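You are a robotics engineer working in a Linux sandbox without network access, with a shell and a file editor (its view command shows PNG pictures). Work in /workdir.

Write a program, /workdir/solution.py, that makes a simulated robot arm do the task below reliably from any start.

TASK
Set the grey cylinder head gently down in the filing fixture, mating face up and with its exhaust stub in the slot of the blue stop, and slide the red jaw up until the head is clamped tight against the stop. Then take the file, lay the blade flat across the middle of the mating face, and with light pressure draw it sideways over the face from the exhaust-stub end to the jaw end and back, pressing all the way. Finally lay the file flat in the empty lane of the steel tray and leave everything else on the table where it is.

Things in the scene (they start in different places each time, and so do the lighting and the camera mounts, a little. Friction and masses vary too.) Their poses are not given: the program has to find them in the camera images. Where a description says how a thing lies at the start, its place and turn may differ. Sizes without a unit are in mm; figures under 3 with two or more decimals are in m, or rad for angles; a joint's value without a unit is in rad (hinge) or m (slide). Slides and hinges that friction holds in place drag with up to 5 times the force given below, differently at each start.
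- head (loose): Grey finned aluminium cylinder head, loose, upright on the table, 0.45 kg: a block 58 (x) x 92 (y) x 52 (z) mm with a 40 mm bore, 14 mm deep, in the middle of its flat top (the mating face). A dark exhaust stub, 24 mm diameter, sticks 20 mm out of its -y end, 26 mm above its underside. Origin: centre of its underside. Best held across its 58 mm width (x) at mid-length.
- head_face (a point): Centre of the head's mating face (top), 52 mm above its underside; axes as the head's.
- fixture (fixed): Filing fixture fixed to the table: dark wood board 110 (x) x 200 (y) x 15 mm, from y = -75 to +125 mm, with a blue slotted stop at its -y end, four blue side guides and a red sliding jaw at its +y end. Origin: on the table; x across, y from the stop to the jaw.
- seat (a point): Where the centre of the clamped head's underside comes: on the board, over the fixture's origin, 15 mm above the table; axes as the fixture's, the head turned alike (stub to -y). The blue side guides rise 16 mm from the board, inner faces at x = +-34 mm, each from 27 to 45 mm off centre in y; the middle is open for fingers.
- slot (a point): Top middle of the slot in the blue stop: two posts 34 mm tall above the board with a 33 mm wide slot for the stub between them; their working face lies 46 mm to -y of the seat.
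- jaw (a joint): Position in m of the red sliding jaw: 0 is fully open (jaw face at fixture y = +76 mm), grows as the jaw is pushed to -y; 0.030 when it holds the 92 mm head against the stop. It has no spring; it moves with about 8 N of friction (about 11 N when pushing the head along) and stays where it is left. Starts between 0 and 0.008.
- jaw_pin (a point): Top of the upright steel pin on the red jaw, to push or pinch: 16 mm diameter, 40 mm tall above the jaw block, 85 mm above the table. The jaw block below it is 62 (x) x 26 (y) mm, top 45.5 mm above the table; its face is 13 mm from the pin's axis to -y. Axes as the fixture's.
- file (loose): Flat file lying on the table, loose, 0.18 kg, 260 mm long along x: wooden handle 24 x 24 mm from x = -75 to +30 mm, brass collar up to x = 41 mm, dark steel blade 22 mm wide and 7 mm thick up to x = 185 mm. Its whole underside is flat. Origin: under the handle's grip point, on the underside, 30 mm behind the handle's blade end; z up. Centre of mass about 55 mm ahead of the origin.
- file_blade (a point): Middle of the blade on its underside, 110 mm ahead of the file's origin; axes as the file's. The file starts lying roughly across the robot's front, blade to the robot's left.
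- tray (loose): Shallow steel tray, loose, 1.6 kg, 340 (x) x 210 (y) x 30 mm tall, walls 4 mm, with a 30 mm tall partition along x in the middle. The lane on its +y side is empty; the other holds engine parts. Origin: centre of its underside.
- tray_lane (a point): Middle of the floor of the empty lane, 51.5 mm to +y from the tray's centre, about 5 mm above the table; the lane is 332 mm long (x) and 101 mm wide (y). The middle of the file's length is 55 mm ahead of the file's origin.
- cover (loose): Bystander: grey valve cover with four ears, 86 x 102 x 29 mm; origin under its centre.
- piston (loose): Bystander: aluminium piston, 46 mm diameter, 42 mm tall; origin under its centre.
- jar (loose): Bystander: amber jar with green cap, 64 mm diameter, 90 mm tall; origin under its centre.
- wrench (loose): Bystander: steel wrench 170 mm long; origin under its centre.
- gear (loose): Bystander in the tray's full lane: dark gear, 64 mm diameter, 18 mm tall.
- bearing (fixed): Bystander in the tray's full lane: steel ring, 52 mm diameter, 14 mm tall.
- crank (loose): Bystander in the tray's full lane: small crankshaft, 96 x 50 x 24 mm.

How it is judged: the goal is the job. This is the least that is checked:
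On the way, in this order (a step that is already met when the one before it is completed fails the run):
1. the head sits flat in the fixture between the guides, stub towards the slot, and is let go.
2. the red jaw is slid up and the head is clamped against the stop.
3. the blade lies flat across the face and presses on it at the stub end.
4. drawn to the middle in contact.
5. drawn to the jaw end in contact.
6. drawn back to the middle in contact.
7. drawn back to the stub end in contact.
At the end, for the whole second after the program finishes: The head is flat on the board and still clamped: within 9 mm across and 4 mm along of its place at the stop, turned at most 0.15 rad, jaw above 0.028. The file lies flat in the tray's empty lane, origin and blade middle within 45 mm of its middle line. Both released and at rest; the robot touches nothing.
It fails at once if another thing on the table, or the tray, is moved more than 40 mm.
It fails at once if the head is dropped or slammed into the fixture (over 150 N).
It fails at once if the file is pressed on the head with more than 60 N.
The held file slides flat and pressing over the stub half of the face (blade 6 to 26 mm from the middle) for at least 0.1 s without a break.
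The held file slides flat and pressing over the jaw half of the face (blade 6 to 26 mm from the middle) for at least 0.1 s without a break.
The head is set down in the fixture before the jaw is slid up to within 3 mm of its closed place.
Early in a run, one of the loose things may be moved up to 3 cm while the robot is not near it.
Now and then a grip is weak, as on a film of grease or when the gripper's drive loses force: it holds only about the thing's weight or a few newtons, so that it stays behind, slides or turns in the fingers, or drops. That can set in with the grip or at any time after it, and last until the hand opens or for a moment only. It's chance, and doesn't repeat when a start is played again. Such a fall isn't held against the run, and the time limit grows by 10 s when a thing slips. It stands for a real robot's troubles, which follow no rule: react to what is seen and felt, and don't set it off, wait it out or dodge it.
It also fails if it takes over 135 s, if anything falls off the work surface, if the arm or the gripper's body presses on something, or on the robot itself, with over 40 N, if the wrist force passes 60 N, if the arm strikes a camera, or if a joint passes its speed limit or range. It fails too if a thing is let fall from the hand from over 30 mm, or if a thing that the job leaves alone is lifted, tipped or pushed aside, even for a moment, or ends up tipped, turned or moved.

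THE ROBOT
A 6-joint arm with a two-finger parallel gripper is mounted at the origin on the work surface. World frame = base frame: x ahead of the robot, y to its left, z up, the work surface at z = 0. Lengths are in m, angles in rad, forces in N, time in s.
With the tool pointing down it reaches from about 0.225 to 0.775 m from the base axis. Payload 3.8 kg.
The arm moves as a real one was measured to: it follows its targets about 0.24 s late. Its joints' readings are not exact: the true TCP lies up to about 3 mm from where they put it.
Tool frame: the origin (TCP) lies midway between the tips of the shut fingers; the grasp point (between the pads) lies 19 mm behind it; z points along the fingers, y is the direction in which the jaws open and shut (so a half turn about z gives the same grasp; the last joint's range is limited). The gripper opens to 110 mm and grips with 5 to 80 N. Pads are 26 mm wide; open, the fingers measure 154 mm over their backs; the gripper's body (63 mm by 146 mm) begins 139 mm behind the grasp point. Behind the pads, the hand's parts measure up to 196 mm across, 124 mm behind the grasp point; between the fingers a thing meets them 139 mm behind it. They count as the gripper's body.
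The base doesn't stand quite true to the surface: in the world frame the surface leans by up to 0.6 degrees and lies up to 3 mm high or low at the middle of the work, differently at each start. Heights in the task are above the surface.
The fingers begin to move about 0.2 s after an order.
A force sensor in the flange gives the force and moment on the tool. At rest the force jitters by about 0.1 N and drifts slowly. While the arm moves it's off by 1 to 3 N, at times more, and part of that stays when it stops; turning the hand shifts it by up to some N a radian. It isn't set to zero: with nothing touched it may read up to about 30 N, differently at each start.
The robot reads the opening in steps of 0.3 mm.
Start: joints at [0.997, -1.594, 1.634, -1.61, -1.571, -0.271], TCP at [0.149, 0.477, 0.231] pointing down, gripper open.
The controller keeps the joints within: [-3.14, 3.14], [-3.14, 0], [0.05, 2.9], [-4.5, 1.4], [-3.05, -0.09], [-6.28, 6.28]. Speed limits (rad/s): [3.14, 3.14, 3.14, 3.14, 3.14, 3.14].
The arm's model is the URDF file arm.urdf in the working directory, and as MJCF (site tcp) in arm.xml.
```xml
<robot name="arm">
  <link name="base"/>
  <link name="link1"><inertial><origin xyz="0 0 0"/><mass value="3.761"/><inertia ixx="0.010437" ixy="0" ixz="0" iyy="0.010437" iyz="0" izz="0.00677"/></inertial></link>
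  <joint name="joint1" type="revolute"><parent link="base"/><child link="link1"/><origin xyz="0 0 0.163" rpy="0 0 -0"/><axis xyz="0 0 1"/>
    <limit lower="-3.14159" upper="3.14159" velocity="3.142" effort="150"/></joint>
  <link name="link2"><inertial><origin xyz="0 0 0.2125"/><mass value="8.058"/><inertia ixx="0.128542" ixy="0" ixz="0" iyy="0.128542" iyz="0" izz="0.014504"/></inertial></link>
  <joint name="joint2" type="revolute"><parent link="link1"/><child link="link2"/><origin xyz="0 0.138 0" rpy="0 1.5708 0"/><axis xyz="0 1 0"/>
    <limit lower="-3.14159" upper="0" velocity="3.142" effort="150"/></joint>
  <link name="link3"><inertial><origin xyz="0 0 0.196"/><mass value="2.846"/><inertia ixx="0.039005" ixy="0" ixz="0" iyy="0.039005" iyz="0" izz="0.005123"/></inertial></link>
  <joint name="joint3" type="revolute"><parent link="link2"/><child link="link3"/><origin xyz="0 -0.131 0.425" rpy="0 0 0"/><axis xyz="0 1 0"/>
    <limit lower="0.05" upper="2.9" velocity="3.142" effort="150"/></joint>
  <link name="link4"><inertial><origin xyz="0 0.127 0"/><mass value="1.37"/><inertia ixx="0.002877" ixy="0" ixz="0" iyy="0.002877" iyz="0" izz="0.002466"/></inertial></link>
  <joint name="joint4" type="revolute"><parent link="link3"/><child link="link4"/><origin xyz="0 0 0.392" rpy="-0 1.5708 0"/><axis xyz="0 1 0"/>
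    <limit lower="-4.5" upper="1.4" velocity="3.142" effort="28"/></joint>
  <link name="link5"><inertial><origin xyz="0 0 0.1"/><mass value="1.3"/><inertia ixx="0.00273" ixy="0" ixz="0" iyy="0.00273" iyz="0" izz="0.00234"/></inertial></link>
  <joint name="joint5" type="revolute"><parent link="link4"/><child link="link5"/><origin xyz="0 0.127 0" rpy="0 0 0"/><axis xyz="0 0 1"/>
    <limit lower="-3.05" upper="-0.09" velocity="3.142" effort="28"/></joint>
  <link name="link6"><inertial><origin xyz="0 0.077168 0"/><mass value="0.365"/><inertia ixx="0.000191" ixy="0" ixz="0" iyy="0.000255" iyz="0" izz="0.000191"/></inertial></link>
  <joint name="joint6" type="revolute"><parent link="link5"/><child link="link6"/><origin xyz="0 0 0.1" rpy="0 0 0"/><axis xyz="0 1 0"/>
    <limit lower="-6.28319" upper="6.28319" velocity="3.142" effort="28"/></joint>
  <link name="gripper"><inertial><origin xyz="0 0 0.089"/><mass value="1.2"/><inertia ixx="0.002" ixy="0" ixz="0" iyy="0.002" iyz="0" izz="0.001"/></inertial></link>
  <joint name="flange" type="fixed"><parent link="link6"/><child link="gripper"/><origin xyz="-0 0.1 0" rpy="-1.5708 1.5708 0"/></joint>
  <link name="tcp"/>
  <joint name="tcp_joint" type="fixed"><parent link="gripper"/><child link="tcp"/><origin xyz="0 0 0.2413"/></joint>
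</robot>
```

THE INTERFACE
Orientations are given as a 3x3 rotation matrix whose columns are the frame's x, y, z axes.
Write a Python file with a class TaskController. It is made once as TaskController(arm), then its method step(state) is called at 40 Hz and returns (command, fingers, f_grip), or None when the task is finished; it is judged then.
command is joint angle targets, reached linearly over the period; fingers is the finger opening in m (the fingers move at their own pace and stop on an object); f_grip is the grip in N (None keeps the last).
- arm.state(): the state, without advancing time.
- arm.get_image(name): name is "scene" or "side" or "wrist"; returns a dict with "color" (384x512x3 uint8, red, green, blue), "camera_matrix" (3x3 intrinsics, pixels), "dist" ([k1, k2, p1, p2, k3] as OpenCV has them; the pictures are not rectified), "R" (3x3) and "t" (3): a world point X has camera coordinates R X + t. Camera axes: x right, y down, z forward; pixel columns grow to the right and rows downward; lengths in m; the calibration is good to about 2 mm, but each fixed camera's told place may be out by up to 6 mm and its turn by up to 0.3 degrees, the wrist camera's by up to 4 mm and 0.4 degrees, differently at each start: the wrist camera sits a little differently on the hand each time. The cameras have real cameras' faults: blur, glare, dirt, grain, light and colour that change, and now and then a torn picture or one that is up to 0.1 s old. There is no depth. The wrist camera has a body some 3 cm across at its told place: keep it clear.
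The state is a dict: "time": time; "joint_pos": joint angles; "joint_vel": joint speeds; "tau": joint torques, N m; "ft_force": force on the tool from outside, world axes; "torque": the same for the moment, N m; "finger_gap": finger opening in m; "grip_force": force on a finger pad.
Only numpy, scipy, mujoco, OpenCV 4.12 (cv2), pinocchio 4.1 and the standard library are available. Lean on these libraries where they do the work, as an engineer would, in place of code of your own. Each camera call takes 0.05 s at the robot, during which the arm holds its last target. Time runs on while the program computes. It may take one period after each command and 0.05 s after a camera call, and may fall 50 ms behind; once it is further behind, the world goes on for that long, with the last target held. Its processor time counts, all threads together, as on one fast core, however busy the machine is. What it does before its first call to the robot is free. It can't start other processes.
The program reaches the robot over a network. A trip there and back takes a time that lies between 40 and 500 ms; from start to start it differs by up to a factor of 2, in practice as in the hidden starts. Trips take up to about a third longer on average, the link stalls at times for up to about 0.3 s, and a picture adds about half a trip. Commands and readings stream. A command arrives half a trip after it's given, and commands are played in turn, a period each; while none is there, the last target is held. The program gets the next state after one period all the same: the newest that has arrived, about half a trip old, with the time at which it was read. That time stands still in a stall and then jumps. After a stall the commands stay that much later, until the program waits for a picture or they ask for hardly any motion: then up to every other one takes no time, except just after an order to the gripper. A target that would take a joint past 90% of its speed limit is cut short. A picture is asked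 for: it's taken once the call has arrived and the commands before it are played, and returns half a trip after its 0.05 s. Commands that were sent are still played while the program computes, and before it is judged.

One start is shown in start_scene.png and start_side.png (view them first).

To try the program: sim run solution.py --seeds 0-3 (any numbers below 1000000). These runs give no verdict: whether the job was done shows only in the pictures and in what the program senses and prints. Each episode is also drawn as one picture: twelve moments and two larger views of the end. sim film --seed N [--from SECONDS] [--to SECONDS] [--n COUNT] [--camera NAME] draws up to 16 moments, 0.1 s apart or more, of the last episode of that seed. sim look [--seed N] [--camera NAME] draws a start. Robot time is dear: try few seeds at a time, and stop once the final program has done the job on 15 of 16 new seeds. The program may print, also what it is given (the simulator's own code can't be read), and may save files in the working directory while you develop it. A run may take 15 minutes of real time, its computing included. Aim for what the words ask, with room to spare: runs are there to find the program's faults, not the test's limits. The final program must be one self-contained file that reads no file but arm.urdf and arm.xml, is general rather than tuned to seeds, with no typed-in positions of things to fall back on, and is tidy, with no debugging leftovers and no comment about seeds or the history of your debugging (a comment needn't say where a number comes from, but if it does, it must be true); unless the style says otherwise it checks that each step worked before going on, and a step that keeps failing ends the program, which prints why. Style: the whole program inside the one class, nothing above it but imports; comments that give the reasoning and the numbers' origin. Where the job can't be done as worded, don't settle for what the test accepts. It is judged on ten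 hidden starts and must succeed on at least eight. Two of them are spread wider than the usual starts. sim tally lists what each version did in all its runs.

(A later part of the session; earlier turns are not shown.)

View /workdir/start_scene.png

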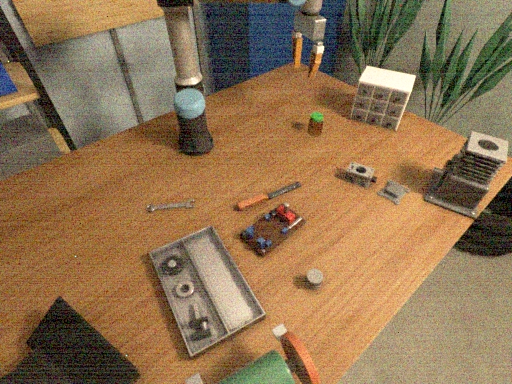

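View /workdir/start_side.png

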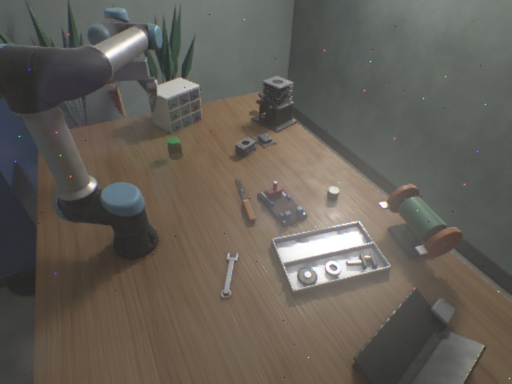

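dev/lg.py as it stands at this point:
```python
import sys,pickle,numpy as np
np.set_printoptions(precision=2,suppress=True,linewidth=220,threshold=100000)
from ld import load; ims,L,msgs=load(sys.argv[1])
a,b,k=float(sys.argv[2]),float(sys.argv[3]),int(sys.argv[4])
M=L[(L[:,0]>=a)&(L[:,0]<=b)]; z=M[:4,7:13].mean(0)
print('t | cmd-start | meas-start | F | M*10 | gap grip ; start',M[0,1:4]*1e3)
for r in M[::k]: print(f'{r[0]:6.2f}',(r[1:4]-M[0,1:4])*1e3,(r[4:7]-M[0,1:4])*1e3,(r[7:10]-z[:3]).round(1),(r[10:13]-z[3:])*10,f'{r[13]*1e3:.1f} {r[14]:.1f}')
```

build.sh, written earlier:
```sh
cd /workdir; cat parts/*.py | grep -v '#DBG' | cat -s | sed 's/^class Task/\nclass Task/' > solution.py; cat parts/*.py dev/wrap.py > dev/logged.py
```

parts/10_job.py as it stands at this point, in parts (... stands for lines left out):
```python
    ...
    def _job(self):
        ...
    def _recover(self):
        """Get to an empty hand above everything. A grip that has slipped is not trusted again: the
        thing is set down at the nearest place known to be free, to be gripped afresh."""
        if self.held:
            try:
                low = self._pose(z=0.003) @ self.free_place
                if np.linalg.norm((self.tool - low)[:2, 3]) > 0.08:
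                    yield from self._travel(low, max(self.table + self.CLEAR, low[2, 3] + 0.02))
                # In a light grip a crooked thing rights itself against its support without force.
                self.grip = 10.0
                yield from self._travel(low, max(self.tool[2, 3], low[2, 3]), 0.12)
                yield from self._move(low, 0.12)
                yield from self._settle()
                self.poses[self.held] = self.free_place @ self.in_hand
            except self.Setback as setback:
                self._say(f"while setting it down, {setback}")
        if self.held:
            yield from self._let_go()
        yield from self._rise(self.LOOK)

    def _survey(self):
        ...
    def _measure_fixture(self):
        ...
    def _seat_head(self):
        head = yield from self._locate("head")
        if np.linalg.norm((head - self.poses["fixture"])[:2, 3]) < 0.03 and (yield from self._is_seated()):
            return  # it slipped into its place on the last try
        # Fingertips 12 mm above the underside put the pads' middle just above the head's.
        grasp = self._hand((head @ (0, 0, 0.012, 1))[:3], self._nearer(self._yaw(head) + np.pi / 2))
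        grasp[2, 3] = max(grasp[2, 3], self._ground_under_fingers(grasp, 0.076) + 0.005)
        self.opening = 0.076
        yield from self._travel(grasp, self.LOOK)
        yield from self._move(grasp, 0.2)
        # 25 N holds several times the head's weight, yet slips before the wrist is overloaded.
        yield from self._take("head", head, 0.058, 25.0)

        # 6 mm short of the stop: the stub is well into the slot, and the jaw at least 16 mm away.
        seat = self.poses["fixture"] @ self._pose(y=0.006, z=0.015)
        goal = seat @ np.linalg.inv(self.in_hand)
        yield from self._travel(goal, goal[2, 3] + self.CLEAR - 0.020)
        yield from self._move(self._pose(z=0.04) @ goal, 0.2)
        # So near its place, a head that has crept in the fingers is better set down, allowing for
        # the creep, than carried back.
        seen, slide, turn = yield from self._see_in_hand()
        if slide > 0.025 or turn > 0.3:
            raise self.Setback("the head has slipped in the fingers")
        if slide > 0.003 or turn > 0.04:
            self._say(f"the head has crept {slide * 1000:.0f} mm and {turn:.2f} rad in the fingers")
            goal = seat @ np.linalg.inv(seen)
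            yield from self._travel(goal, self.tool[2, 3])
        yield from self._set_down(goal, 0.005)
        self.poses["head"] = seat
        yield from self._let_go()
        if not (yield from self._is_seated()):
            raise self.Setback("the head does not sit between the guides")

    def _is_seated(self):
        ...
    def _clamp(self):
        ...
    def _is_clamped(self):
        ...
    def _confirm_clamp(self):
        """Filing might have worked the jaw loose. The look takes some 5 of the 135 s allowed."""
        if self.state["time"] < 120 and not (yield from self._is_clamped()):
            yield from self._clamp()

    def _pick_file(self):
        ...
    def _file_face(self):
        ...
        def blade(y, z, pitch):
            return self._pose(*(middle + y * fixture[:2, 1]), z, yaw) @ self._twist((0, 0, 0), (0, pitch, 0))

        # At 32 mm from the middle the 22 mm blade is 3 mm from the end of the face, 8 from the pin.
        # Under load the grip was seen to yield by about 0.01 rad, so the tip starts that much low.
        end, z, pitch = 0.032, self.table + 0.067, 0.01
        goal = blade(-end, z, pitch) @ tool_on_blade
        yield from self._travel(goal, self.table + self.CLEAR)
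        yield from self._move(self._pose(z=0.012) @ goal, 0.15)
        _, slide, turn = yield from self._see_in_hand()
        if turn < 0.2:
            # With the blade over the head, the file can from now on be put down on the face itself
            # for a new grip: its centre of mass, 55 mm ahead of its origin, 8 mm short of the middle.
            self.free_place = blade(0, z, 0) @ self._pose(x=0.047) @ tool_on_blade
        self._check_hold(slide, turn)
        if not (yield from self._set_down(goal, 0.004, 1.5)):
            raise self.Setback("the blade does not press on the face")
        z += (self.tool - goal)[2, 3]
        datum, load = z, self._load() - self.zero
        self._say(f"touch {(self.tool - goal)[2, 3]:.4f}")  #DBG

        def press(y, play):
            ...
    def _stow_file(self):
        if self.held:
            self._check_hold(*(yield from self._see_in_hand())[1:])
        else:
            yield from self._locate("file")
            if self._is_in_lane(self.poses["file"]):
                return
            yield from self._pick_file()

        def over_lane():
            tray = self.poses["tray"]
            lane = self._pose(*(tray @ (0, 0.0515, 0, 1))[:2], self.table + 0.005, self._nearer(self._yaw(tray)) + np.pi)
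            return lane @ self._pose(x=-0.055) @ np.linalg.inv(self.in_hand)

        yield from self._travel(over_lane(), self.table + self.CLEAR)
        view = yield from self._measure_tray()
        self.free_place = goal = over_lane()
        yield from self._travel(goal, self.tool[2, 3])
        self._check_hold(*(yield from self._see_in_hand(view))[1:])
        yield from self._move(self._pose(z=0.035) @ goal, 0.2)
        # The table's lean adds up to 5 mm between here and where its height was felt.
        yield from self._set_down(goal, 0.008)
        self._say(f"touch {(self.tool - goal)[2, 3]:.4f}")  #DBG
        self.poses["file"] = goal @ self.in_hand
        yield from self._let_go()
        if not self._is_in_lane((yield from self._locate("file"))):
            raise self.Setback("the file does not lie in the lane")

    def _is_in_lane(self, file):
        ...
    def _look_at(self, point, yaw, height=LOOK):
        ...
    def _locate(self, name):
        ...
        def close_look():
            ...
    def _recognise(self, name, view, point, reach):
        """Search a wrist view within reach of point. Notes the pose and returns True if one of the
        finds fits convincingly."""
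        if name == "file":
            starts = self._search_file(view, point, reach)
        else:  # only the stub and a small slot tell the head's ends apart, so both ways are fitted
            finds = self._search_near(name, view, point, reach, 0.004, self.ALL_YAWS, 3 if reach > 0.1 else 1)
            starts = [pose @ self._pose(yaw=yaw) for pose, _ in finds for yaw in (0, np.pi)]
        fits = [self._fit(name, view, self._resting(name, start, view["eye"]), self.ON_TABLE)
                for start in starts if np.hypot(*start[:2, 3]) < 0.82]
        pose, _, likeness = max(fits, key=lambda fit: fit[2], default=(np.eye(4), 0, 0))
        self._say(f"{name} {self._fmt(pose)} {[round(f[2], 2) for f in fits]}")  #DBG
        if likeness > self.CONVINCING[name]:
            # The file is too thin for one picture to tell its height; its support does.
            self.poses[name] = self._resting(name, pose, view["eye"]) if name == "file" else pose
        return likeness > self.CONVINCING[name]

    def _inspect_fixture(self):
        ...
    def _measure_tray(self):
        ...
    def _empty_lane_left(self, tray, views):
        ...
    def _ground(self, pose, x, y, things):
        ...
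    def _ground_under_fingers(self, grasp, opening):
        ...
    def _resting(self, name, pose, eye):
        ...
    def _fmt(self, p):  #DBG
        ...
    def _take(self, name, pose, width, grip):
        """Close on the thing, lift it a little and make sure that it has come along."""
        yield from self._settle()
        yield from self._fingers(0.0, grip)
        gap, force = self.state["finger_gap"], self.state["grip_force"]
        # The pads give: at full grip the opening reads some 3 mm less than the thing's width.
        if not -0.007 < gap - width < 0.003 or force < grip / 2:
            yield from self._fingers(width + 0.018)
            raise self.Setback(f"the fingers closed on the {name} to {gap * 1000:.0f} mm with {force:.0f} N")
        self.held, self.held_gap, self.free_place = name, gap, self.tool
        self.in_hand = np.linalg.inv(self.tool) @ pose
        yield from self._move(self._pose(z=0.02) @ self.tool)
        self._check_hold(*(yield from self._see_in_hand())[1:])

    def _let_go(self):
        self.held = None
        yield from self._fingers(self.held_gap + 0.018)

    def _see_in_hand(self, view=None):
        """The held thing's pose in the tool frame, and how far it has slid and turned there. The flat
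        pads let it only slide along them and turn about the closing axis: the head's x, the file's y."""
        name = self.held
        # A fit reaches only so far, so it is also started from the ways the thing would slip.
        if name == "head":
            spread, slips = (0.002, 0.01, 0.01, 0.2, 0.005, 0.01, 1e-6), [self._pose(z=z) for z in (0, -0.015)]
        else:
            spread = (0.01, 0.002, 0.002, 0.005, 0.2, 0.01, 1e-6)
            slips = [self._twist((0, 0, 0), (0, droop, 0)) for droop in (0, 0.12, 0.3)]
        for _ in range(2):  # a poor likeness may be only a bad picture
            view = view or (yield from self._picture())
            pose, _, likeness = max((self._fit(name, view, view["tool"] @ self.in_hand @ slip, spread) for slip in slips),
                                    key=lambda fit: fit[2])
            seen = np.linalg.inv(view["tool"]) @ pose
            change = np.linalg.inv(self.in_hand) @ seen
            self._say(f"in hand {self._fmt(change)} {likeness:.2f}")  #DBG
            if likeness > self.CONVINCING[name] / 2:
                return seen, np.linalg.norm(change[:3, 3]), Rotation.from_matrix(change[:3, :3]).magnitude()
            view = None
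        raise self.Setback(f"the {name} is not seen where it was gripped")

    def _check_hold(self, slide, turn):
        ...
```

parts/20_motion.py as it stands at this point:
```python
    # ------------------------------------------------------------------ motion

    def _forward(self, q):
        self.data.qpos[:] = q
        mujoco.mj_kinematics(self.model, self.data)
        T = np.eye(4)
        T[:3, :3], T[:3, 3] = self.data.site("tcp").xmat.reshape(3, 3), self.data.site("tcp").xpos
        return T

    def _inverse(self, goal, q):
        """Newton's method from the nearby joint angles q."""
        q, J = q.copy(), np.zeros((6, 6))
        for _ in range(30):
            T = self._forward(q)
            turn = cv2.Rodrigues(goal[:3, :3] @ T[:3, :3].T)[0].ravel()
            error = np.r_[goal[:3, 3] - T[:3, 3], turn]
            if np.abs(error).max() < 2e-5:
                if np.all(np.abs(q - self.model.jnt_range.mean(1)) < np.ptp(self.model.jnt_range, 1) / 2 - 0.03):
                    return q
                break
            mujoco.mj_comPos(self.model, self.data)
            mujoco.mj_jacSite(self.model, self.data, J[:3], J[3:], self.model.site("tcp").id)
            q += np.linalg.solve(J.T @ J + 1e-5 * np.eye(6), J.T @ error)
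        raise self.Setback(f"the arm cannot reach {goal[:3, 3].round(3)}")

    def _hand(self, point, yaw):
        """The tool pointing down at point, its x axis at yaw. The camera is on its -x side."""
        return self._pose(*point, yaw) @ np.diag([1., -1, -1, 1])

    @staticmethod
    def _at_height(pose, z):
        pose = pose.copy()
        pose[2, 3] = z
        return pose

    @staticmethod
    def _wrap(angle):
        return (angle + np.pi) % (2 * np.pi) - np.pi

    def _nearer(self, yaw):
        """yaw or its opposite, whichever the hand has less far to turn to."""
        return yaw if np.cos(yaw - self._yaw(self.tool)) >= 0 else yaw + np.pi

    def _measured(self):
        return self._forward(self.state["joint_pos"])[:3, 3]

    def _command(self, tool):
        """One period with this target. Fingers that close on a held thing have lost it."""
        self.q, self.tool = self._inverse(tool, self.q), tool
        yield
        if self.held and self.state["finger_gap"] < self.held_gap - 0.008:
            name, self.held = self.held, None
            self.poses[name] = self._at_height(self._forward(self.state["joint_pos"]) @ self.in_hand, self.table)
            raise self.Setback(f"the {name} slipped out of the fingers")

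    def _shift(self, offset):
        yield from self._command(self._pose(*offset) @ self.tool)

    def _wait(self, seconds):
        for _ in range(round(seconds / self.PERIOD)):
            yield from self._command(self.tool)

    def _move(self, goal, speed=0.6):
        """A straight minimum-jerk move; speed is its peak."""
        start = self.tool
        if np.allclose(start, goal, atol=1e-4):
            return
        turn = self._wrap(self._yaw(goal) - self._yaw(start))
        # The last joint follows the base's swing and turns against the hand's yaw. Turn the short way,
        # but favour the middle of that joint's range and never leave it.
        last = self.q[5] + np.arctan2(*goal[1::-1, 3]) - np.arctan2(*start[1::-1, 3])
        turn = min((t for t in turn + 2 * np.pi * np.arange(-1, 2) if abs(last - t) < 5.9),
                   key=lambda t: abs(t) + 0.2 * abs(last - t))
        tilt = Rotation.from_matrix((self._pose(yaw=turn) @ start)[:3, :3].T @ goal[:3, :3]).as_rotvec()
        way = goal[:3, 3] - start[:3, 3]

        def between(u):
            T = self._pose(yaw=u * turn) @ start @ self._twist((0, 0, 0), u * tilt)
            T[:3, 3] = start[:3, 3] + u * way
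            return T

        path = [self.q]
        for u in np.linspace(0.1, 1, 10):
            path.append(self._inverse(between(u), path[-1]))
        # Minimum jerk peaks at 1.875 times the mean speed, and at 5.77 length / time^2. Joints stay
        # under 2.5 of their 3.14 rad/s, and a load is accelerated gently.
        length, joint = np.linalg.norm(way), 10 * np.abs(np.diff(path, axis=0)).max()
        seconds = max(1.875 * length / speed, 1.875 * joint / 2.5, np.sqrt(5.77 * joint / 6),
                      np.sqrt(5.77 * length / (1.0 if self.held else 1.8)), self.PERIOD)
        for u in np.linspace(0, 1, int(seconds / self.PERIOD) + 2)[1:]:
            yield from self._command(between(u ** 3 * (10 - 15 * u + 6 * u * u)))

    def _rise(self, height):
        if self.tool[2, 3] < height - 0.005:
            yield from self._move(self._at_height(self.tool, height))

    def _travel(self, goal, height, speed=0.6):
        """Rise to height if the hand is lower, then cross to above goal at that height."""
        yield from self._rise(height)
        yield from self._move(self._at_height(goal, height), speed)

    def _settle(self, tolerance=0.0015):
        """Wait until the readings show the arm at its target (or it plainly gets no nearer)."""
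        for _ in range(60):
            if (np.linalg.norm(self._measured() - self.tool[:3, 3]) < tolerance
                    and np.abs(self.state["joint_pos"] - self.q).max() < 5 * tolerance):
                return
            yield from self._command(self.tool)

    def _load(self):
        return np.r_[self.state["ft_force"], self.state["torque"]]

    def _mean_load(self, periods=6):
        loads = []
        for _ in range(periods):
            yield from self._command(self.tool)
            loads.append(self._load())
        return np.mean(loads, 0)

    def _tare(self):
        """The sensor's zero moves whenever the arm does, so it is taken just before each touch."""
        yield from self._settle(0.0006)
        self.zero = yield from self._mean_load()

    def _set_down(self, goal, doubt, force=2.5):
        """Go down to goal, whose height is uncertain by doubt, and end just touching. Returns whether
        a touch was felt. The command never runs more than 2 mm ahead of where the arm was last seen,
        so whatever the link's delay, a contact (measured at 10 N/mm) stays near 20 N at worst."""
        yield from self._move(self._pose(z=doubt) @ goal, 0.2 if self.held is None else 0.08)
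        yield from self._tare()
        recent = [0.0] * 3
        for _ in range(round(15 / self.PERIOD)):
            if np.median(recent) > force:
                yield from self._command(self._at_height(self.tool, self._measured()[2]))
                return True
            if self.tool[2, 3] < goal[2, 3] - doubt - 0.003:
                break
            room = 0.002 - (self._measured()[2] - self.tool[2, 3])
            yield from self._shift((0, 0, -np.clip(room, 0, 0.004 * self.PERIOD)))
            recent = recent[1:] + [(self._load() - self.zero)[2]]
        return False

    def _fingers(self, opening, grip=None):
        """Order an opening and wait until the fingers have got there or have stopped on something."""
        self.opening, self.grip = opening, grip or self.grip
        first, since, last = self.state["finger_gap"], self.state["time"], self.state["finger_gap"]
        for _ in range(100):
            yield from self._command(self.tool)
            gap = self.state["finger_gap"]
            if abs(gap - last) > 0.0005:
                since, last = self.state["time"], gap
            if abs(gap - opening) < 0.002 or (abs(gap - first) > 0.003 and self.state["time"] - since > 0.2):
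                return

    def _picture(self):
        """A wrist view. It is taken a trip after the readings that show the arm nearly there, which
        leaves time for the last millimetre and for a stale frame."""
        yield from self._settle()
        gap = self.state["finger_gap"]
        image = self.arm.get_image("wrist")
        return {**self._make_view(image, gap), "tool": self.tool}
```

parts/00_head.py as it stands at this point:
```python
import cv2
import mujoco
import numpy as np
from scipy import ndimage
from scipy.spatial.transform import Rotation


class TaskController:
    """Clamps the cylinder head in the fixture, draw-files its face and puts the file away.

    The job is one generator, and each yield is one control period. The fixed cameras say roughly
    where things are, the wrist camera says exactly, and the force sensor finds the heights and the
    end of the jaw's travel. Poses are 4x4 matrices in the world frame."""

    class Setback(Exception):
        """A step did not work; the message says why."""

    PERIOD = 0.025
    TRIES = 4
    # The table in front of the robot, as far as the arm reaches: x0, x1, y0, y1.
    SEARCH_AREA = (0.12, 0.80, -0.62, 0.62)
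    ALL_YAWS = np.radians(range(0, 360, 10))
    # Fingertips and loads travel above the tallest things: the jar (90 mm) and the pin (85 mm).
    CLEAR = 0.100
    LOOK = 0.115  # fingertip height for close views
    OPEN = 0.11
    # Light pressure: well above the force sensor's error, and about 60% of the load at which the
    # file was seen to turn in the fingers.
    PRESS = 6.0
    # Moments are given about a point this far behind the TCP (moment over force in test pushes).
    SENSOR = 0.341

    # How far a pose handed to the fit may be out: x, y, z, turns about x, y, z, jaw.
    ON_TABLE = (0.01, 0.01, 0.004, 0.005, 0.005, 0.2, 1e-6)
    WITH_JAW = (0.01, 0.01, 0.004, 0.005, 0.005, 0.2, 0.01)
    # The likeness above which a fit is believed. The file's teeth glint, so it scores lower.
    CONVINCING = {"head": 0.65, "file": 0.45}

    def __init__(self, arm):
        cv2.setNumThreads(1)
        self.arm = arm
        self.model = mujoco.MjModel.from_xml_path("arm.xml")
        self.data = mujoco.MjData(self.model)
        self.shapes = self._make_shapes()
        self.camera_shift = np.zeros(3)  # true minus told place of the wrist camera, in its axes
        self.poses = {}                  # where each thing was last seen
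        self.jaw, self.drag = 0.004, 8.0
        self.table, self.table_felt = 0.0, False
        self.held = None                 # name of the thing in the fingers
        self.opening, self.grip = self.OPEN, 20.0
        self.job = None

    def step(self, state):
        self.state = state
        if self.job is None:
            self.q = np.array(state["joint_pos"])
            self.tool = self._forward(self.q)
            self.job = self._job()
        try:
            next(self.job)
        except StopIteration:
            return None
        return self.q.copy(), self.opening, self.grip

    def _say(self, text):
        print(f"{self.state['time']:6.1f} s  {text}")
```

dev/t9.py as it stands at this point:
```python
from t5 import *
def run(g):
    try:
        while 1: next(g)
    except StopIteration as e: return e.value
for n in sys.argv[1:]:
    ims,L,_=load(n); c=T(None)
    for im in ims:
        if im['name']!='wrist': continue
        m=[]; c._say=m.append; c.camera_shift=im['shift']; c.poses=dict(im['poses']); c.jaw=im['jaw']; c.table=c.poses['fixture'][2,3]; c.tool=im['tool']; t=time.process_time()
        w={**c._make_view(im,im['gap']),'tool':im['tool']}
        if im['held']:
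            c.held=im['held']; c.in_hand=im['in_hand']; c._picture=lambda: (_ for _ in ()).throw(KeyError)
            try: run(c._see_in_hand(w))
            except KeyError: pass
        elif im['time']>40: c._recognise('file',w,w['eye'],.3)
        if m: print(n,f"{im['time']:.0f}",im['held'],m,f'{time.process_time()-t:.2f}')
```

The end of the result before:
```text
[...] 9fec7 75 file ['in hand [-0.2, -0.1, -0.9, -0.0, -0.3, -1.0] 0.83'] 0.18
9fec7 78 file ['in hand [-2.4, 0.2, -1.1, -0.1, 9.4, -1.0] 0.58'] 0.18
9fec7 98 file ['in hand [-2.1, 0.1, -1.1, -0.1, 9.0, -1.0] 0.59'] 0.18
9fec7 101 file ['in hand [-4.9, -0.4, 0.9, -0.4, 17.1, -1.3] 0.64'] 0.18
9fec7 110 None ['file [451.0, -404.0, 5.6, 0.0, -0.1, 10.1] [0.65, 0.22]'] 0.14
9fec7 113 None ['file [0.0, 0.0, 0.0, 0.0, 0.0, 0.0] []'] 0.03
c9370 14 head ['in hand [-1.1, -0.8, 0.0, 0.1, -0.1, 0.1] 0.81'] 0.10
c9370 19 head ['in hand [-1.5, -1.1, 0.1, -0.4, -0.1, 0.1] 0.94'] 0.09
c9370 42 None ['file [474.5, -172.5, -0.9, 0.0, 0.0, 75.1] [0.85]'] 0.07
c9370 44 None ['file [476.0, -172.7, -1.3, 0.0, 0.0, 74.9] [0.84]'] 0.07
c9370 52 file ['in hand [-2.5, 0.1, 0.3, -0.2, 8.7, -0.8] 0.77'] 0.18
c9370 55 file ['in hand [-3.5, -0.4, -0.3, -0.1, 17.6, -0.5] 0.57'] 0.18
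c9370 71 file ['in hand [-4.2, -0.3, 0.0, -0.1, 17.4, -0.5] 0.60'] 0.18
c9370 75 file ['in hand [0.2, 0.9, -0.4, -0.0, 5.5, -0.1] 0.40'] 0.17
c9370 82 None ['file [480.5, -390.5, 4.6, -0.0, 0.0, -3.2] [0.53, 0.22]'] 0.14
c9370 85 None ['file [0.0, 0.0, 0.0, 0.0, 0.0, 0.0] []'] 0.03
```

```bash
cd /workdir; python - <<'E'
s=open('parts/10_job.py').read()
def rep(a,b):
    global s
    assert a in s,a
    s=s.replace(a,b)
def between(a,b,new):
    global s
    i=s.index(a); j=s.index(b,i); s=s[:i]+new+s[j:]
s=s[:s.index("    def _see_in_hand(")]+'''    def _see_head_in_hand(self):
        """The held head's pose in the tool frame, and how far it has slid and turned there. The flat
        pads let it only slide along them and turn about the closing axis, its x."""
        for _ in range(2):  # a poor likeness may be only a bad picture
            view = yield from self._picture()
            # A fit reaches only so far, so it is also started from where a slip would leave the head.
            fits = [self._fit("head", view, self.tool @ self.in_hand @ self._pose(z=z),
                              (0.002, 0.01, 0.01, 0.2, 0.005, 0.01, 1e-6)) for z in (0, -0.015)]
            pose, _, likeness = max(fits, key=lambda fit: fit[2])
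            seen = np.linalg.inv(self.tool) @ pose
            change = np.linalg.inv(self.in_hand) @ seen
            self._say(f"in hand {self._fmt(change)} {likeness:.2f}")  #DBG
            if likeness > 0.5:
                return seen, np.linalg.norm(change[:3, 3]), Rotation.from_matrix(change[:3, :3]).magnitude()
        raise self.Setback("the head is not seen where it was gripped")

    def _droop(self, view):
        """How far the held file has sagged, in rad. It is gripped behind its centre of mass, so a weak
        grip lets the blade sink, and the grey strip in the picture ends early. Against a grey
        background no end shows and the answer is 0."""
        angles = np.linspace(0.7, 0, 71)
        tips = [self.tool @ self._twist((0, 0, 0), (0, a, 0)) @ self.in_hand @ (0.183, 0, 0.007, 1) for a in angles]
        pixels = np.float32(self._project(view["P"], np.array(tips)[:, :3]))
        grey = cv2.remap(self._features(cv2.blur(view["rgb"], (7, 3)))[..., 1], pixels[None], None,
                         cv2.INTER_LINEAR, borderMode=cv2.BORDER_REPLICATE)[0]
        droop = angles[np.cumsum(grey - max(np.median(grey[:15]) / 2, 0.12)).argmax()]
        self._say(f"droop {droop:.2f} {np.median(grey[:15]):.2f}")  #DBG
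        return droop

    def _check_hold(self, slide=0.0, turn=0.0):
        """The limits are about twice what the pictures of a sound grip scatter by."""
        if slide > 0.007:
            raise self.Setback(f"the {self.held} has slid {slide * 1000:.0f} mm in the fingers")
        if turn > 0.08:
            raise self.Setback(f"the {self.held} has turned {turn:.2f} rad in the fingers")
        if self.state["grip_force"] < self.grip / 2:
            raise self.Setback(f"the grip on the {self.held} has fallen to {self.state['grip_force']:.0f} N")

'''
rep('''        yield from self._move(self._pose(z=0.02) @ self.tool)
        self._check_hold(*(yield from self._see_in_hand())[1:])
''','''        yield from self._move(self._pose(z=0.022) @ self.tool)
        if name == "head":
            self._check_hold(*(yield from self._see_head_in_hand())[1:])
        else:
            self._check_hold(turn=self._droop((yield from self._picture())))
''')
rep("seen, slide, turn = yield from self._see_in_hand()","seen, slide, turn = yield from self._see_head_in_hand()")
rep('''        _, slide, turn = yield from self._see_in_hand()
        if turn < 0.2:''','''        droop = self._droop((yield from self._picture()))
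        if droop < 0.2:''')
rep("self._check_hold(slide, turn)\n        if not","self._check_hold(turn=droop)\n        if not")
rep("            self._check_hold(*(yield from self._see_in_hand())[1:])","            self._check_hold(turn=self._droop((yield from self._picture())))")
rep("self._check_hold(*(yield from self._see_in_hand(view))[1:])","self._check_hold(turn=self._droop(view))")
rep('''            starts = self._search_file(view, point, reach)
''','''            starts = self._search_file(view, point, reach)
            if name in self.poses and reach < 0.1:  # in case a glint hides the collar
                starts.append(self.poses[name])
''')
rep('''        """Filing might have worked the jaw loose. The look takes some 5 of the 135 s allowed."""
        if self.state["time"] < 120 and not (yield from self._is_clamped()):
            yield from self._clamp()
''','''        """Filing might have worked the jaw loose."""
        if not (yield from self._is_clamped()):
            yield from self._clamp()
''')
rep('''        yield from self._let_go()
        if not self._is_in_lane''','''        yield from self._let_go()
        self.stowed = True
        if not self._is_in_lane''')
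rep('''        self.held, self.held_gap, self.free_place = name, gap, self.tool
''','''        self.held, self.held_gap, self.free_place, self.stowed = name, gap, self.tool, False
''')
open('parts/10_job.py','w').write(s)
s=open('parts/20_motion.py').read()
rep('''{**self._make_view(image, gap), "tool": self.tool}''','self._make_view(image, gap)')
open('parts/20_motion.py','w').write(s)
s=open('parts/00_head.py').read()
rep('"file": 0.45','"file": 0.42')
rep('''        try:
            next(self.job)''','''        # With all put down and the hand clear, last checks must not run past the 135 s allowed.
        if self.stowed and state["time"] > 129 and self.tool[2, 3] > self.CLEAR:
            self._say("stopping: no time to finish the last checks")
            return None
        try:
            next(self.job)''')
rep('''        self.opening, self.grip = self.OPEN''','''        self.stowed = False              # the file has been let go in the tray
        self.opening, self.grip = self.OPEN''')
open('parts/00_head.py','w').write(s)
E
sed -i "s/            try: run(c._see_in_hand(w))/            try: im['held']=='file' and c._droop(w)/; s/elif im\['time'\]>40:/elif 0:/" dev/t9.py; python dev/t9.py 5faa3 ee619 ca8a8 fbf91 9fec7 c9370; sh dev/build.sh; sim run dev/logged.py --seeds 6
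```

```text
5faa3 48 file ['droop 0.00 0.50'] 0.01
5faa3 49 file ['droop 0.00 0.49'] 0.01
5faa3 52 file ['droop 0.00 0.52'] 0.01
5faa3 59 file ['droop 0.00 0.52'] 0.01
5faa3 67 file ['droop 0.00 0.52'] 0.01
5faa3 70 file ['droop 0.00 0.52'] 0.01
ee619 44 file ['droop 0.02 0.58'] 0.01
ee619 49 file ['droop 0.01 0.53'] 0.01
ee619 65 file ['droop 0.02 0.50'] 0.01
ee619 67 file ['droop 0.00 0.56'] 0.01
ca8a8 54 file ['droop 0.01 0.62'] 0.01
ca8a8 58 file ['droop 0.00 0.68'] 0.01
ca8a8 76 file ['droop 0.00 0.63'] 0.01
ca8a8 79 file ['droop 0.00 0.64'] 0.01
fbf91 60 file ['droop 0.00 0.50'] 0.00
fbf91 63 file ['droop 0.00 0.49'] 0.00
fbf91 81 file ['droop 0.00 0.51'] 0.01
fbf91 83 file ['droop 0.00 0.49'] 0.01
9fec7 64 file ['droop 0.09 0.56'] 0.00
9fec7 75 file ['droop 0.00 0.51'] 0.00
9fec7 78 file ['droop 0.00 0.57'] 0.01
9fec7 98 file ['droop 0.00 0.54'] 0.01
9fec7 101 file ['droop 0.00 0.53'] 0.00
c9370 52 file ['droop 0.00 0.55'] 0.00
c9370 55 file ['droop 0.00 0.59'] 0.00
c9370 71 file ['droop 0.00 0.54'] 0.00
c9370 75 file ['droop 0.00 0.57'] 0.00
seed 6: ran (79.15 s, 1.5 s of it while the program computed)
  peaks (forces smoothed over 0.04 s; joint_speed as a share of its limit): {'wrist_N': 29.47, 'joint_speed': 0.75}
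  printed:
    id fbf91
       0.0 s  fixture 0.69
       0.0 s  tray 0.86
       0.0 s  lanes [76.8  7.5]
       0.0 s  head [0.85 0.18 0.3  0.04 0.27 0.06]
       0.0 s  done: find the things
       4.1 s  file [413.4, -130.8, 1.0, 0.1, -0.0, 72.0] [0.65, 0.29, 0.1]
       4.1 s  fixture [680.4, -45.9, 3.0, 0.0, 0.1, -3.5] jaw 0.0076 0.85
       8.0 s  fixture [676.8, -43.9, 2.9, -0.0, -0.1, -3.8] jaw 0.0080 0.82
       8.0 s  done: measure the fixture
      10.7 s  head [460.0, 336.4, 4.9, -0.1, -0.0, -172.6] [0.82, 0.74]
      15.1 s  in hand [0.2, -1.5, -0.3, -1.8, 0.0, 0.1] 0.83
      20.3 s  in hand [-0.2, 0.4, 0.3, -0.0, -0.0, 0.1] 0.80
      26.0 s  head in fixture [0.8, 5.6, 16.9, -0.1, -0.1, 0.2] 0.93 fixture [-0.2, 0.3, 0.5, 0.0, 0.1, 0.0] jaw 0.0080 0.85
      26.0 s  done: seat the head
      34.3 s  the jaw dragged with 13 N and was pushed up with 24 N
      34.3 s  left -0.0011
      36.6 s  head in fixture [0.9, -0.5, 15.1, -0.1, -0.0, -0.0] 0.92 fixture [-0.3, 0.5, 1.5, 0.0, 0.1, -0.0] jaw 0.0301 0.84
      36.6 s  done: clamp the head
      38.8 s  file [413.9, -133.5, 2.6, 0.0, -0.0, 72.8] [0.76, 0.76]
      43.4 s  table 0.0001
      45.6 s  droop 0.00 0.51
      49.0 s  droop 0.00 0.51
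      52.0 s  touch -0.0003
      55.7 s  flat: pitch 0.010 z -0.0014 ahead 0.002 F 4.9
      63.7 s  drawn there and back with 4.5 to 6.6 N
      64.0 s  done: file the face
      64.5 s  droop 0.00 0.48
      67.0 s  tray [630.0, -270.0, 0.0, 0.0, 0.0, 10.0] [625.4, -268.8, 2.0, 0.0, 0.1, 4.7] 0.36
      67.8 s  droop 0.00 0.49
      72.9 s  touch -0.0014
      74.9 s  file [567.1, -221.6, 6.7, 0.0, -0.0, 4.8] [0.56, 0.69, 0.18, 0.69]
      74.9 s  ends [[-0.129, 0.052, 0.005], [0.131, 0.052, 0.005]]
      74.9 s  done: put the file away
      77.2 s  head in fixture [0.9, -0.4, 15.6, -0.2, -0.0, 0.0] 0.92 fixture [-0.3, 0.6, 1.7, 0.0, 0.1, -0.1] jaw 0.0303 0.85
      77.2 s  done: leave the head clamped
seed 6 drawn, picture: /workdir/pics/film_31_6.png
1 run
```

```bash
cd /workdir; python dev/lg.py fbf91 29.3 35.3 8; sed -i 's/if turn > 0.08:/if turn > 0.06:/' parts/10_job.py; sh dev/build.sh; sim run dev/logged.py --seeds 20-25 > data/out1.txt; grep -v -e 'done:' -e 'lanes' -e 'head \[0\.' -e 's  fixture' -e 'file \[0.0' -e 'tray 0' data/out1.txt
```

```text
t | cmd-start | meas-start | F | M*10 | gap grip ; start [685.59  65.07  27.95]
 29.30 [0. 0. 0.] [0.31 4.74 0.01] [-0.1  0.1  0. ] [ 0.03 -0.01  0.01] 0.5 0.0
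 29.48 [-0.13 -2.1   0.  ] [0.24 3.82 0.  ] [ 0.4 -0.   0.3] [ 0.03 -0.01  0.02] 0.5 0.0
 29.66 [-0.27 -4.19  0.  ] [ 0.14  2.16 -0.01] [ 0.6  0.2 -0.1] [ 0.12 -0.07 -0.09] 0.5 0.0
 29.90 [-0.4  -6.29  0.  ] [-0.02 -0.44  0.01] [-0.2  0.6  0.1] [ 0.07  0.09 -0.17] 0.5 0.0
 30.07 [-0.53 -8.38  0.  ] [-0.15 -2.39 -0.01] [ 0.1  0.6 -0.2] [ 0.06 -0.1  -0.09] 0.5 0.0
 30.29 [ -0.67 -10.48   0.  ] [-0.25 -3.61  0.02] [1.2 9.9 0.4] [30.15 -3.67  0.  ] 0.5 4.6
 30.48 [ -0.82 -12.87   0.  ] [-0.33 -4.9   0.05] [ 2.  12.3  0.2] [39.17 -5.97 -0.16] 0.5 6.0
 30.71 [ -0.97 -15.27   0.  ] [-0.43 -6.78  0.04] [ 2.7 13.  -0.2] [39.24 -6.94 -0.09] 0.5 6.0
 30.84 [ -1.08 -17.07   0.  ] [-0.51 -8.2   0.03] [ 3.  12.6 -0.6] [39.22 -7.37 -0.13] 0.5 6.0
 31.10 [ -1.22 -19.16   0.  ] [ -0.66 -11.2    0.03] [ 2.8 12.3 -0.4] [39.19 -8.44  0.06] 0.5 6.0
 31.27 [ -1.37 -21.56   0.  ] [ -0.76 -13.06   0.03] [ 3.2 12.3 -0.9] [39.09 -9.16  0.06] 0.5 6.0
 31.50 [ -1.49 -23.5    0.  ] [ -0.89 -15.41   0.02] [ 3.  12.4 -0.9] [ 39.07 -10.24   0.01] 0.5 6.0
 31.69 [ -1.53 -24.1    0.  ] [ -1.01 -17.6    0.02] [ 3.5 12.8 -1.3] [ 39.01 -11.01   0.15] 0.5 6.0
 31.90 [ -1.57 -24.7    0.  ] [ -1.13 -19.99   0.02] [ 3.5 13.2 -1.2] [ 41.77 -12.1    0.12] 0.5 6.4
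 32.08 [ -1.61 -25.3    0.  ] [ -1.2  -21.2    0.02] [ 3.8 13.1 -1. ] [ 42.8  -12.76   0.05] 0.5 6.6
 32.29 [ -1.64 -25.9    0.  ] [ -1.24 -22.04   0.02] [ 4.1 13.3 -1. ] [ 42.78 -13.05   0.12] 0.5 6.6
 32.50 [ -1.68 -26.5    0.  ] [ -1.27 -22.68   0.02] [ 4.3 13.5 -1.2] [ 42.8  -13.33   0.2 ] 0.5 6.6
 32.69 [ -1.72 -27.02   0.  ] [ -1.31 -23.28   0.02] [ 4.2 13.6 -1.4] [ 42.76 -13.56   0.07] 0.5 6.6
 32.88 [ -1.75 -27.62   0.  ] [ -1.32 -23.79   0.04] [ 4.7 13.8 -1.2] [ 42.91 -13.75  -0.03] 0.5 6.6
 33.11 [ -1.79 -28.22   0.  ] [ -1.36 -24.46   0.03] [ 4.9 13.3 -1.1] [ 42.81 -14.12   0.06] 0.5 6.6
 33.27 [ -1.83 -28.74   0.  ] [ -1.39 -24.96   0.02] [ 4.5 13.5 -1.4] [ 42.7  -14.26   0.15] 0.5 6.6
 33.50 [ -1.86 -29.34   0.  ] [ -1.43 -25.58   0.02] [ 4.8 13.5 -0.8] [ 42.69 -14.5    0.07] 0.5 6.6
 33.67 [ -1.9  -29.86   0.  ] [ -1.44 -25.9    0.03] [ 5.  15.3 -1. ] [ 48.98 -15.2    0.15] 0.5 7.6
 33.90 [ -1.93 -30.46   0.  ] [ -1.46 -26.03   0.03] [ 5.5 18.6 -0.8] [ 60.02 -16.48   0.14] 0.5 9.3
 34.11 [ -1.97 -31.06   0.  ] [ -1.47 -26.13   0.05] [ 5.7 21.3 -1. ] [ 68.46 -17.64  -0.08] 0.5 10.6
 34.26 [ -2.01 -31.59   0.  ] [ -1.48 -26.21   0.05] [ 6.2 23.3 -0.9] [ 75.43 -18.31  -0.1 ] 0.5 11.7
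 34.50 [ -1.12 -20.43   0.05] [ -1.5  -26.33   0.06] [ 6.5 26.7 -0.6] [ 86.77 -19.7   -0.07] 0.5 13.4
 34.71 [ -1.1  -20.25  16.4 ] [ -1.51 -26.42   0.07] [ 6.6 29.4 -0.6] [ 94.63 -20.66  -0.12] 0.5 14.6
 34.90 [ -1.1  -20.25  70.7 ] [ -1.42 -25.26   0.03] [ 1.5  2.8 -0.6] [ 7.4  -3.5  -0.05] 0.5 1.2
 35.09 [ -1.11 -20.32  87.05] [ -1.51 -21.89   4.27] [ 0.7  0.6 -1.5] [ 0.28 -0.08 -0.06] 0.5 0.0
 35.28 [ -3.07 -50.43  87.05] [ -0.77 -20.67  34.95] [0.  0.6 0.2] [-0.05 -0.22  0.05] 0.5 0.0
seed 20: ran (82.23 s, 1.32 s of it while the program computed)
  peaks (forces smoothed over 0.04 s; joint_speed as a share of its limit): {'wrist_N': 27.57, 'joint_speed': 0.73}
  printed:
    id 17ab6
       0.0 s  head [ 0.76  0.4  -0.    0.15  0.28  0.37]
       4.4 s  file [537.2, -6.4, -0.2, 0.1, -0.0, 75.9] [0.78]
      10.6 s  head [417.6, 158.9, 0.2, -0.0, -0.0, -91.7] [0.93, 0.77]
      15.1 s  in hand [-0.5, 0.2, 0.7, 0.6, -0.1, -0.0] 0.78
      19.0 s  in hand [-0.7, -0.3, 0.1, -0.0, -0.0, -0.0] 0.92
      24.1 s  head in fixture [0.1, 5.5, 18.7, -0.3, 0.2, 0.1] 0.88 fixture [-0.1, 0.1, -0.7, 0.1, -0.2, 0.1] jaw 0.0024 0.87
      33.4 s  the jaw dragged with 13 N and was pushed up with 24 N
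      33.4 s  left -0.0019
      35.6 s  head in fixture [0.2, 0.5, 17.9, -0.3, 0.0, 0.2] 0.89 fixture [-0.3, 0.3, 0.5, 0.1, -0.0, -0.0] jaw 0.0293 0.86
      37.6 s  file [535.6, -7.3, 0.5, 0.1, 0.0, 76.6] [0.84, 0.85]
      42.4 s  table -0.0009
      44.6 s  droop 0.01 0.57
      47.7 s  droop 0.00 0.65
      50.3 s  touch 0.0012
      58.2 s  flat: pitch 0.029 z -0.0035 ahead -0.013 F 6.4
      66.2 s  drawn there and back with 4.6 to 6.8 N
      67.0 s  droop 0.00 0.65
      69.8 s  tray [450.0, -390.0, 0.0, 0.0, 0.0, -20.0] [442.7, -394.5, 1.7, -0.1, -0.1, -17.7] 0.38
      70.6 s  droop 0.00 0.62
      75.2 s  touch 0.0003
      77.3 s  file [407.6, -328.5, 6.2, 0.1, -0.0, -17.0] [0.57, 0.68, 0.27, 0.69]
      77.3 s  ends [[-0.128, 0.051, 0.005], [0.132, 0.054, 0.005]]
      80.2 s  head in fixture [-0.4, -0.4, 17.1, -0.3, 0.4, 0.2] 0.89 fixture [0.4, 0.0, 1.0, -0.1, -0.1, -0.1] jaw 0.0302 0.85
seed 21: ran (86.23 s, 1.57 s of it while the program computed)
  peaks (forces smoothed over 0.04 s; joint_speed as a share of its limit): {'wrist_N': 31.48, 'joint_speed': 0.77}
  printed:
    id 32f5e
       8.7 s  file [487.8, -188.3, 0.6, 0.1, -0.1, 76.8] [0.77, 0.15]
      11.7 s  head [558.4, 260.1, 0.6, -0.0, -0.1, 169.3] [0.92, 0.76]
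      16.6 s  in hand [-1.0, 1.1, 1.3, 1.0, -0.0, 0.2] 0.88
      21.9 s  in hand [-1.1, -0.1, 0.6, 0.0, -0.1, -0.0] 0.88
      28.4 s  head in fixture [0.0, 5.7, 16.8, -0.2, -0.1, -0.3] 0.90 fixture [0.4, 0.2, -0.9, 0.0, 0.1, 0.4] jaw 0.0049 0.86
      37.3 s  the jaw dragged with 13 N and was pushed up with 24 N
      37.3 s  left -0.0006
      39.5 s  head in fixture [0.3, 0.0, 15.6, -0.2, -0.1, -0.0] 0.90 fixture [0.2, 0.1, -0.3, 0.1, 0.0, 0.1] jaw 0.0297 0.86
      42.0 s  file [492.3, -190.0, 1.2, 0.0, -0.0, 77.0] [0.8, 0.8]
      46.6 s  table 0.0025
      49.4 s  droop 0.00 0.69
      53.3 s  droop 0.00 0.73
      57.2 s  touch -0.0002
      60.5 s  flat: pitch 0.008 z -0.0016 ahead 0.007 F 4.8
      68.5 s  drawn there and back with 4.3 to 7.2 N
      69.5 s  droop 0.00 0.72
      72.7 s  tray [520.0, -400.0, 0.0, 0.0, 0.0, 0.0] [517.6, -397.5, 1.9, -0.1, 0.0, 2.9] 0.52
      73.8 s  droop 0.00 0.68
      78.9 s  touch 0.0004
      81.2 s  file [461.6, -348.9, 7.2, 0.0, 0.0, 2.9] [0.54, 0.47, 0.17, 0.74]
      81.2 s  ends [[-0.128, 0.052, 0.005], [0.132, 0.051, 0.005]]
      84.0 s  head in fixture [0.2, 0.1, 16.3, -0.3, -0.1, -0.1] 0.92 fixture [0.1, 0.2, -0.1, 0.1, 0.0, 0.1] jaw 0.0297 0.87
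seed 22: ran (86.91 s, 1.52 s of it while the program computed)
  peaks (forces smoothed over 0.04 s; joint_speed as a share of its limit): {'wrist_N': 27.61, 'joint_speed': 0.75}
  printed:
    id 7350a
       4.3 s  file [457.3, -114.3, -1.4, 0.1, 0.1, 100.9] [0.76]
      10.6 s  head [555.3, 383.6, -3.4, 0.0, 0.1, -30.3] [0.94, 0.75]
      14.7 s  in hand [0.4, 0.2, -22.4, 0.3, -0.0, -0.0] 0.82
      14.7 s  try 1 to seat the head failed: the head has slid 22 mm in the fingers
      18.4 s  head [555.5, 383.1, -2.9, -0.0, 0.0, -30.3] [0.93, 0.74]
      22.6 s  in hand [0.1, 0.3, -1.7, 0.4, -0.0, -0.1] 0.83
      26.6 s  in hand [0.7, -2.2, 1.3, -1.7, -0.0, 0.4] 0.79
      32.5 s  head in fixture [-0.1, 4.7, 18.7, -0.0, 0.1, 0.2] 0.89 fixture [0.3, 0.8, -2.2, -0.1, 0.0, -0.0] jaw 0.0039 0.84
      41.0 s  the jaw dragged with 13 N and was pushed up with 24 N
      41.0 s  left -0.0018
      42.6 s  head in fixture [-0.1, -0.5, 17.8, 0.0, 0.1, 0.3] 0.88 fixture [0.4, 0.6, -1.8, -0.1, 0.0, 0.0] jaw 0.0300 0.86
      46.5 s  file [453.3, -116.0, -5.2, 0.0, 0.0, 101.4] [0.86, 0.86]
      50.6 s  table 0.0019
      52.9 s  droop 0.02 0.70
      56.3 s  droop 0.02 0.69
      59.2 s  touch 0.0001
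      64.0 s  flat: pitch 0.016 z -0.0024 ahead -0.005 F 4.7
      72.0 s  drawn there and back with 4.3 to 6.2 N
      72.8 s  droop 0.03 0.68
      75.4 s  tray [500.0, -350.0, 0.0, 0.0, 0.0, 10.0] [499.5, -354.7, -3.4, 0.0, -0.1, 5.0] 0.48
      76.2 s  droop 0.00 0.73
      80.8 s  touch 0.0000
      82.8 s  file [441.1, -307.5, 1.4, 0.1, -0.0, 5.6] [0.74, 0.18, 0.82]
      82.8 s  ends [[-0.129, 0.052, 0.005], [0.131, 0.054, 0.005]]
      85.0 s  head in fixture [0.1, -0.2, 15.6, -0.0, 0.1, -0.1] 0.94 fixture [0.0, 0.7, -0.1, 0.1, 0.1, 0.3] jaw 0.0301 0.87
seed 23: ran (116.34 s, 2.14 s of it while the program computed)
  peaks (forces smoothed over 0.04 s; joint_speed as a share of its limit): {'wrist_N': 31.07, 'joint_speed': 0.77}
  printed:
    id 8476e
       0.0 s  head [ 0.8   0.28  0.33 -0.03  0.12  0.15]
      10.4 s  file [260.3, 412.1, 2.9, -0.0, -0.0, 137.9] [0.01]
      10.4 s  head [512.2, 410.9, 4.9, 0.0, 0.0, -48.1] [0.95, 0.77]
      15.3 s  in hand [0.8, -0.3, -0.8, 0.9, -0.0, -0.0] 0.88
      19.1 s  in hand [0.8, -1.1, 0.6, 0.1, 0.0, 0.2] 0.79
      25.4 s  head in fixture [-0.0, 5.7, 17.6, 0.2, 0.3, -0.5] 0.88 fixture [0.3, -0.0, 1.0, -0.2, -0.1, 0.0] jaw 0.0054 0.86
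      34.2 s  the jaw dragged with 13 N and was pushed up with 24 N
      34.2 s  left -0.0021
      35.9 s  file [561.4, 24.7, 42.0, 1.2, -21.8, 80.7] [0.28, 0.19, 0.14, 0.19]
      35.9 s  head in fixture [0.0, -0.2, 17.8, 0.1, 0.2, -0.1] 0.91 fixture [0.3, -0.1, 0.4, -0.1, -0.0, 0.0] jaw 0.0295 0.86
      41.5 s  file [440.0, -40.8, 5.1, 0.0, 0.0, 101.7] [0.91]
      41.5 s  file [440.0, -40.8, 5.2, 0.0, 0.0, 101.7] [0.91]
      44.5 s  file [439.4, -41.5, 5.1, 0.0, 0.0, 101.7] [0.81, 0.82]
      50.2 s  table -0.0009
      52.9 s  droop 0.00 0.53
      57.0 s  droop 0.00 0.51
      60.2 s  touch 0.0007
      70.2 s  try 1 to file the face failed: the blade will not lie flat on the face
      73.8 s  file [493.1, 137.9, 69.5, -0.0, -0.0, -10.7] [0.66, 0.25, 0.27, 0.66]
      78.3 s  droop 0.00 0.50
      80.8 s  droop 0.00 0.52
      84.8 s  touch -0.0014
      90.9 s  flat: pitch 0.037 z -0.0029 ahead -0.016 F 4.7
      98.9 s  drawn there and back with 4.5 to 6.1 N
     100.0 s  droop 0.00 0.52
     103.2 s  tray [470.0, -320.0, 0.0, 0.0, 0.0, 0.0] [467.3, -319.6, 5.1, -0.1, -0.0, -2.5] 0.54
     104.0 s  droop 0.00 0.49
     109.0 s  touch 0.0009
     111.4 s  file [414.3, -265.7, 9.4, 0.0, -0.0, -2.3] [0.62, 0.18, 0.63]
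     111.4 s  ends [[-0.13, 0.051, 0.005], [0.13, 0.052, 0.005]]
     114.2 s  head in fixture [-0.2, 0.3, 17.0, 0.0, 0.3, 0.1] 0.90 fixture [-0.1, 0.5, -0.0, 0.0, -0.0, 0.0] jaw 0.0293 0.86
seed 24: ran (90.06 s, 1.7 s of it while the program computed)
  peaks (forces smoothed over 0.04 s; joint_speed as a share of its limit): {'wrist_N': 32.27, 'joint_speed': 0.78}
  printed:
    id e40ba
       4.7 s  file [558.3, 66.1, 3.1, 0.0, -0.1, 115.0] [0.71, 0.23, 0.15, 0.23]
      12.1 s  head [429.9, 387.7, 2.9, -0.1, -0.0, 139.5] [0.87, 0.8]
      17.0 s  in hand [-0.1, -0.6, -0.2, -0.9, 0.0, -0.1] 0.80
      21.3 s  in hand [-0.2, -0.8, -0.1, -0.7, -0.0, 0.1] 0.94
      27.6 s  head in fixture [-0.1, 5.2, 16.9, -0.4, 0.1, -0.1] 0.92 fixture [0.1, 0.3, -0.2, 0.3, -0.1, 0.3] jaw 0.0048 0.89
      36.9 s  the jaw dragged with 14 N and was pushed up with 25 N
      36.9 s  left -0.0010
      39.2 s  head in fixture [0.3, -0.8, 15.6, -0.2, 0.1, 0.3] 0.92 fixture [-0.1, 0.4, 1.2, 0.2, -0.1, 0.1] jaw 0.0305 0.89
      41.5 s  file [558.1, 61.5, -0.1, 0.0, 0.0, 114.9] [0.76, 0.76]
      46.4 s  table 0.0022
      49.0 s  droop 0.01 0.45
      55.1 s  droop 0.00 0.49
      58.5 s  touch 0.0012
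      62.6 s  flat: pitch -0.001 z -0.0021 ahead -0.009 F 5.5
      70.5 s  drawn there and back with 4.4 to 7.4 N
      71.5 s  droop 0.00 0.48
      74.9 s  tray [570.0, -400.0, 0.0, 0.0, 0.0, 10.0] [567.9, -400.7, -5.0, 0.0, -0.0, 7.6] 0.46
      75.8 s  droop 0.00 0.43
      82.5 s  touch -0.0043
      84.8 s  file [507.8, -356.6, 3.3, 0.0, 0.0, 7.4] [0.37, 0.64, 0.23, 0.67]
      84.8 s  ends [[-0.128, 0.052, 0.005], [0.132, 0.051, 0.005]]
      87.8 s  head in fixture [0.2, -0.9, 16.4, -0.3, 0.1, 0.3] 0.92 fixture [-0.1, 0.5, 0.4, 0.2, -0.0, 0.1] jaw 0.0304 0.89
seed 25: ran (98.25 s, 1.62 s of it while the program computed)
  peaks (forces smoothed over 0.04 s; joint_speed as a share of its limit): {'wrist_N': 28.0, 'joint_speed': 0.76}
  printed:
    id 43928
       0.0 s  head [ 0.85  0.33  0.16  0.28  0.25 -0.08]
       4.9 s  file [431.1, -102.9, -0.5, 0.0, 0.0, 92.9] [0.52]
      11.9 s  head [471.8, 289.4, 0.4, 0.0, 0.0, 47.0] [0.96, 0.85]
      16.9 s  in hand [-0.0, 0.8, -22.5, -0.1, 0.0, 0.2] 0.84
      16.9 s  try 1 to seat the head failed: the head has slid 23 mm in the fingers
      21.7 s  head [472.4, 289.8, 0.1, 0.0, 0.0, 47.1] [0.96, 0.85]
      26.4 s  in hand [-0.3, 1.3, -1.0, 0.1, -0.0, 0.1] 0.79
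      30.6 s  in hand [-0.3, 1.4, -1.9, 0.2, 0.0, 0.1] 0.84
      37.2 s  head in fixture [0.4, 6.1, 17.7, 0.2, 0.2, 0.3] 0.91 fixture [-0.2, 0.2, -1.3, -0.2, -0.0, -0.3] jaw 0.0008 0.81
      46.6 s  the jaw dragged with 13 N and was pushed up with 24 N
      46.6 s  left -0.0022
      48.3 s  head in fixture [0.3, -0.3, 16.5, 0.0, 0.1, 0.1] 0.91 fixture [-0.1, 0.2, 0.0, -0.1, 0.1, -0.3] jaw 0.0306 0.83
      52.4 s  file [418.3, -82.9, -0.6, 0.0, 0.0, 95.6] [0.64, 0.17]
      57.7 s  table 0.0012
      60.4 s  droop 0.02 0.60
      64.0 s  droop 0.01 0.60
      67.6 s  touch -0.0002
      73.3 s  flat: pitch 0.022 z -0.0027 ahead -0.010 F 4.9
      81.3 s  drawn there and back with 4.5 to 6.1 N
      82.3 s  droop 0.01 0.60
      85.2 s  tray [520.0, -470.0, 0.0, 0.0, 0.0, 10.0] [519.8, -466.7, -4.0, -0.0, -0.1, 11.5] 0.46
      86.2 s  droop 0.00 0.58
      91.1 s  touch 0.0008
      93.4 s  file [456.0, -428.0, 4.2, -0.0, -0.0, 11.9] [0.71, 0.84, 0.26, 0.85]
      93.4 s  ends [[-0.13, 0.05, 0.005], [0.13, 0.052, 0.005]]
      96.0 s  head in fixture [0.8, -1.6, 13.6, -0.1, 0.0, -0.1] 0.86 fixture [-0.5, 1.4, 2.2, 0.1, 0.2, 0.0] jaw 0.0319 0.82
seed 20 drawn, picture: /workdir/pics/film_37_20.png
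seed 21 drawn, picture: /workdir/pics/film_37_21.png
seed 22 drawn, picture: /workdir/pics/film_37_22.png
seed 23 drawn, picture: /workdir/pics/film_37_23.png
seed 24 drawn, picture: /workdir/pics/film_37_24.png
seed 25 drawn, picture: /workdir/pics/film_37_25.png
6 run
```

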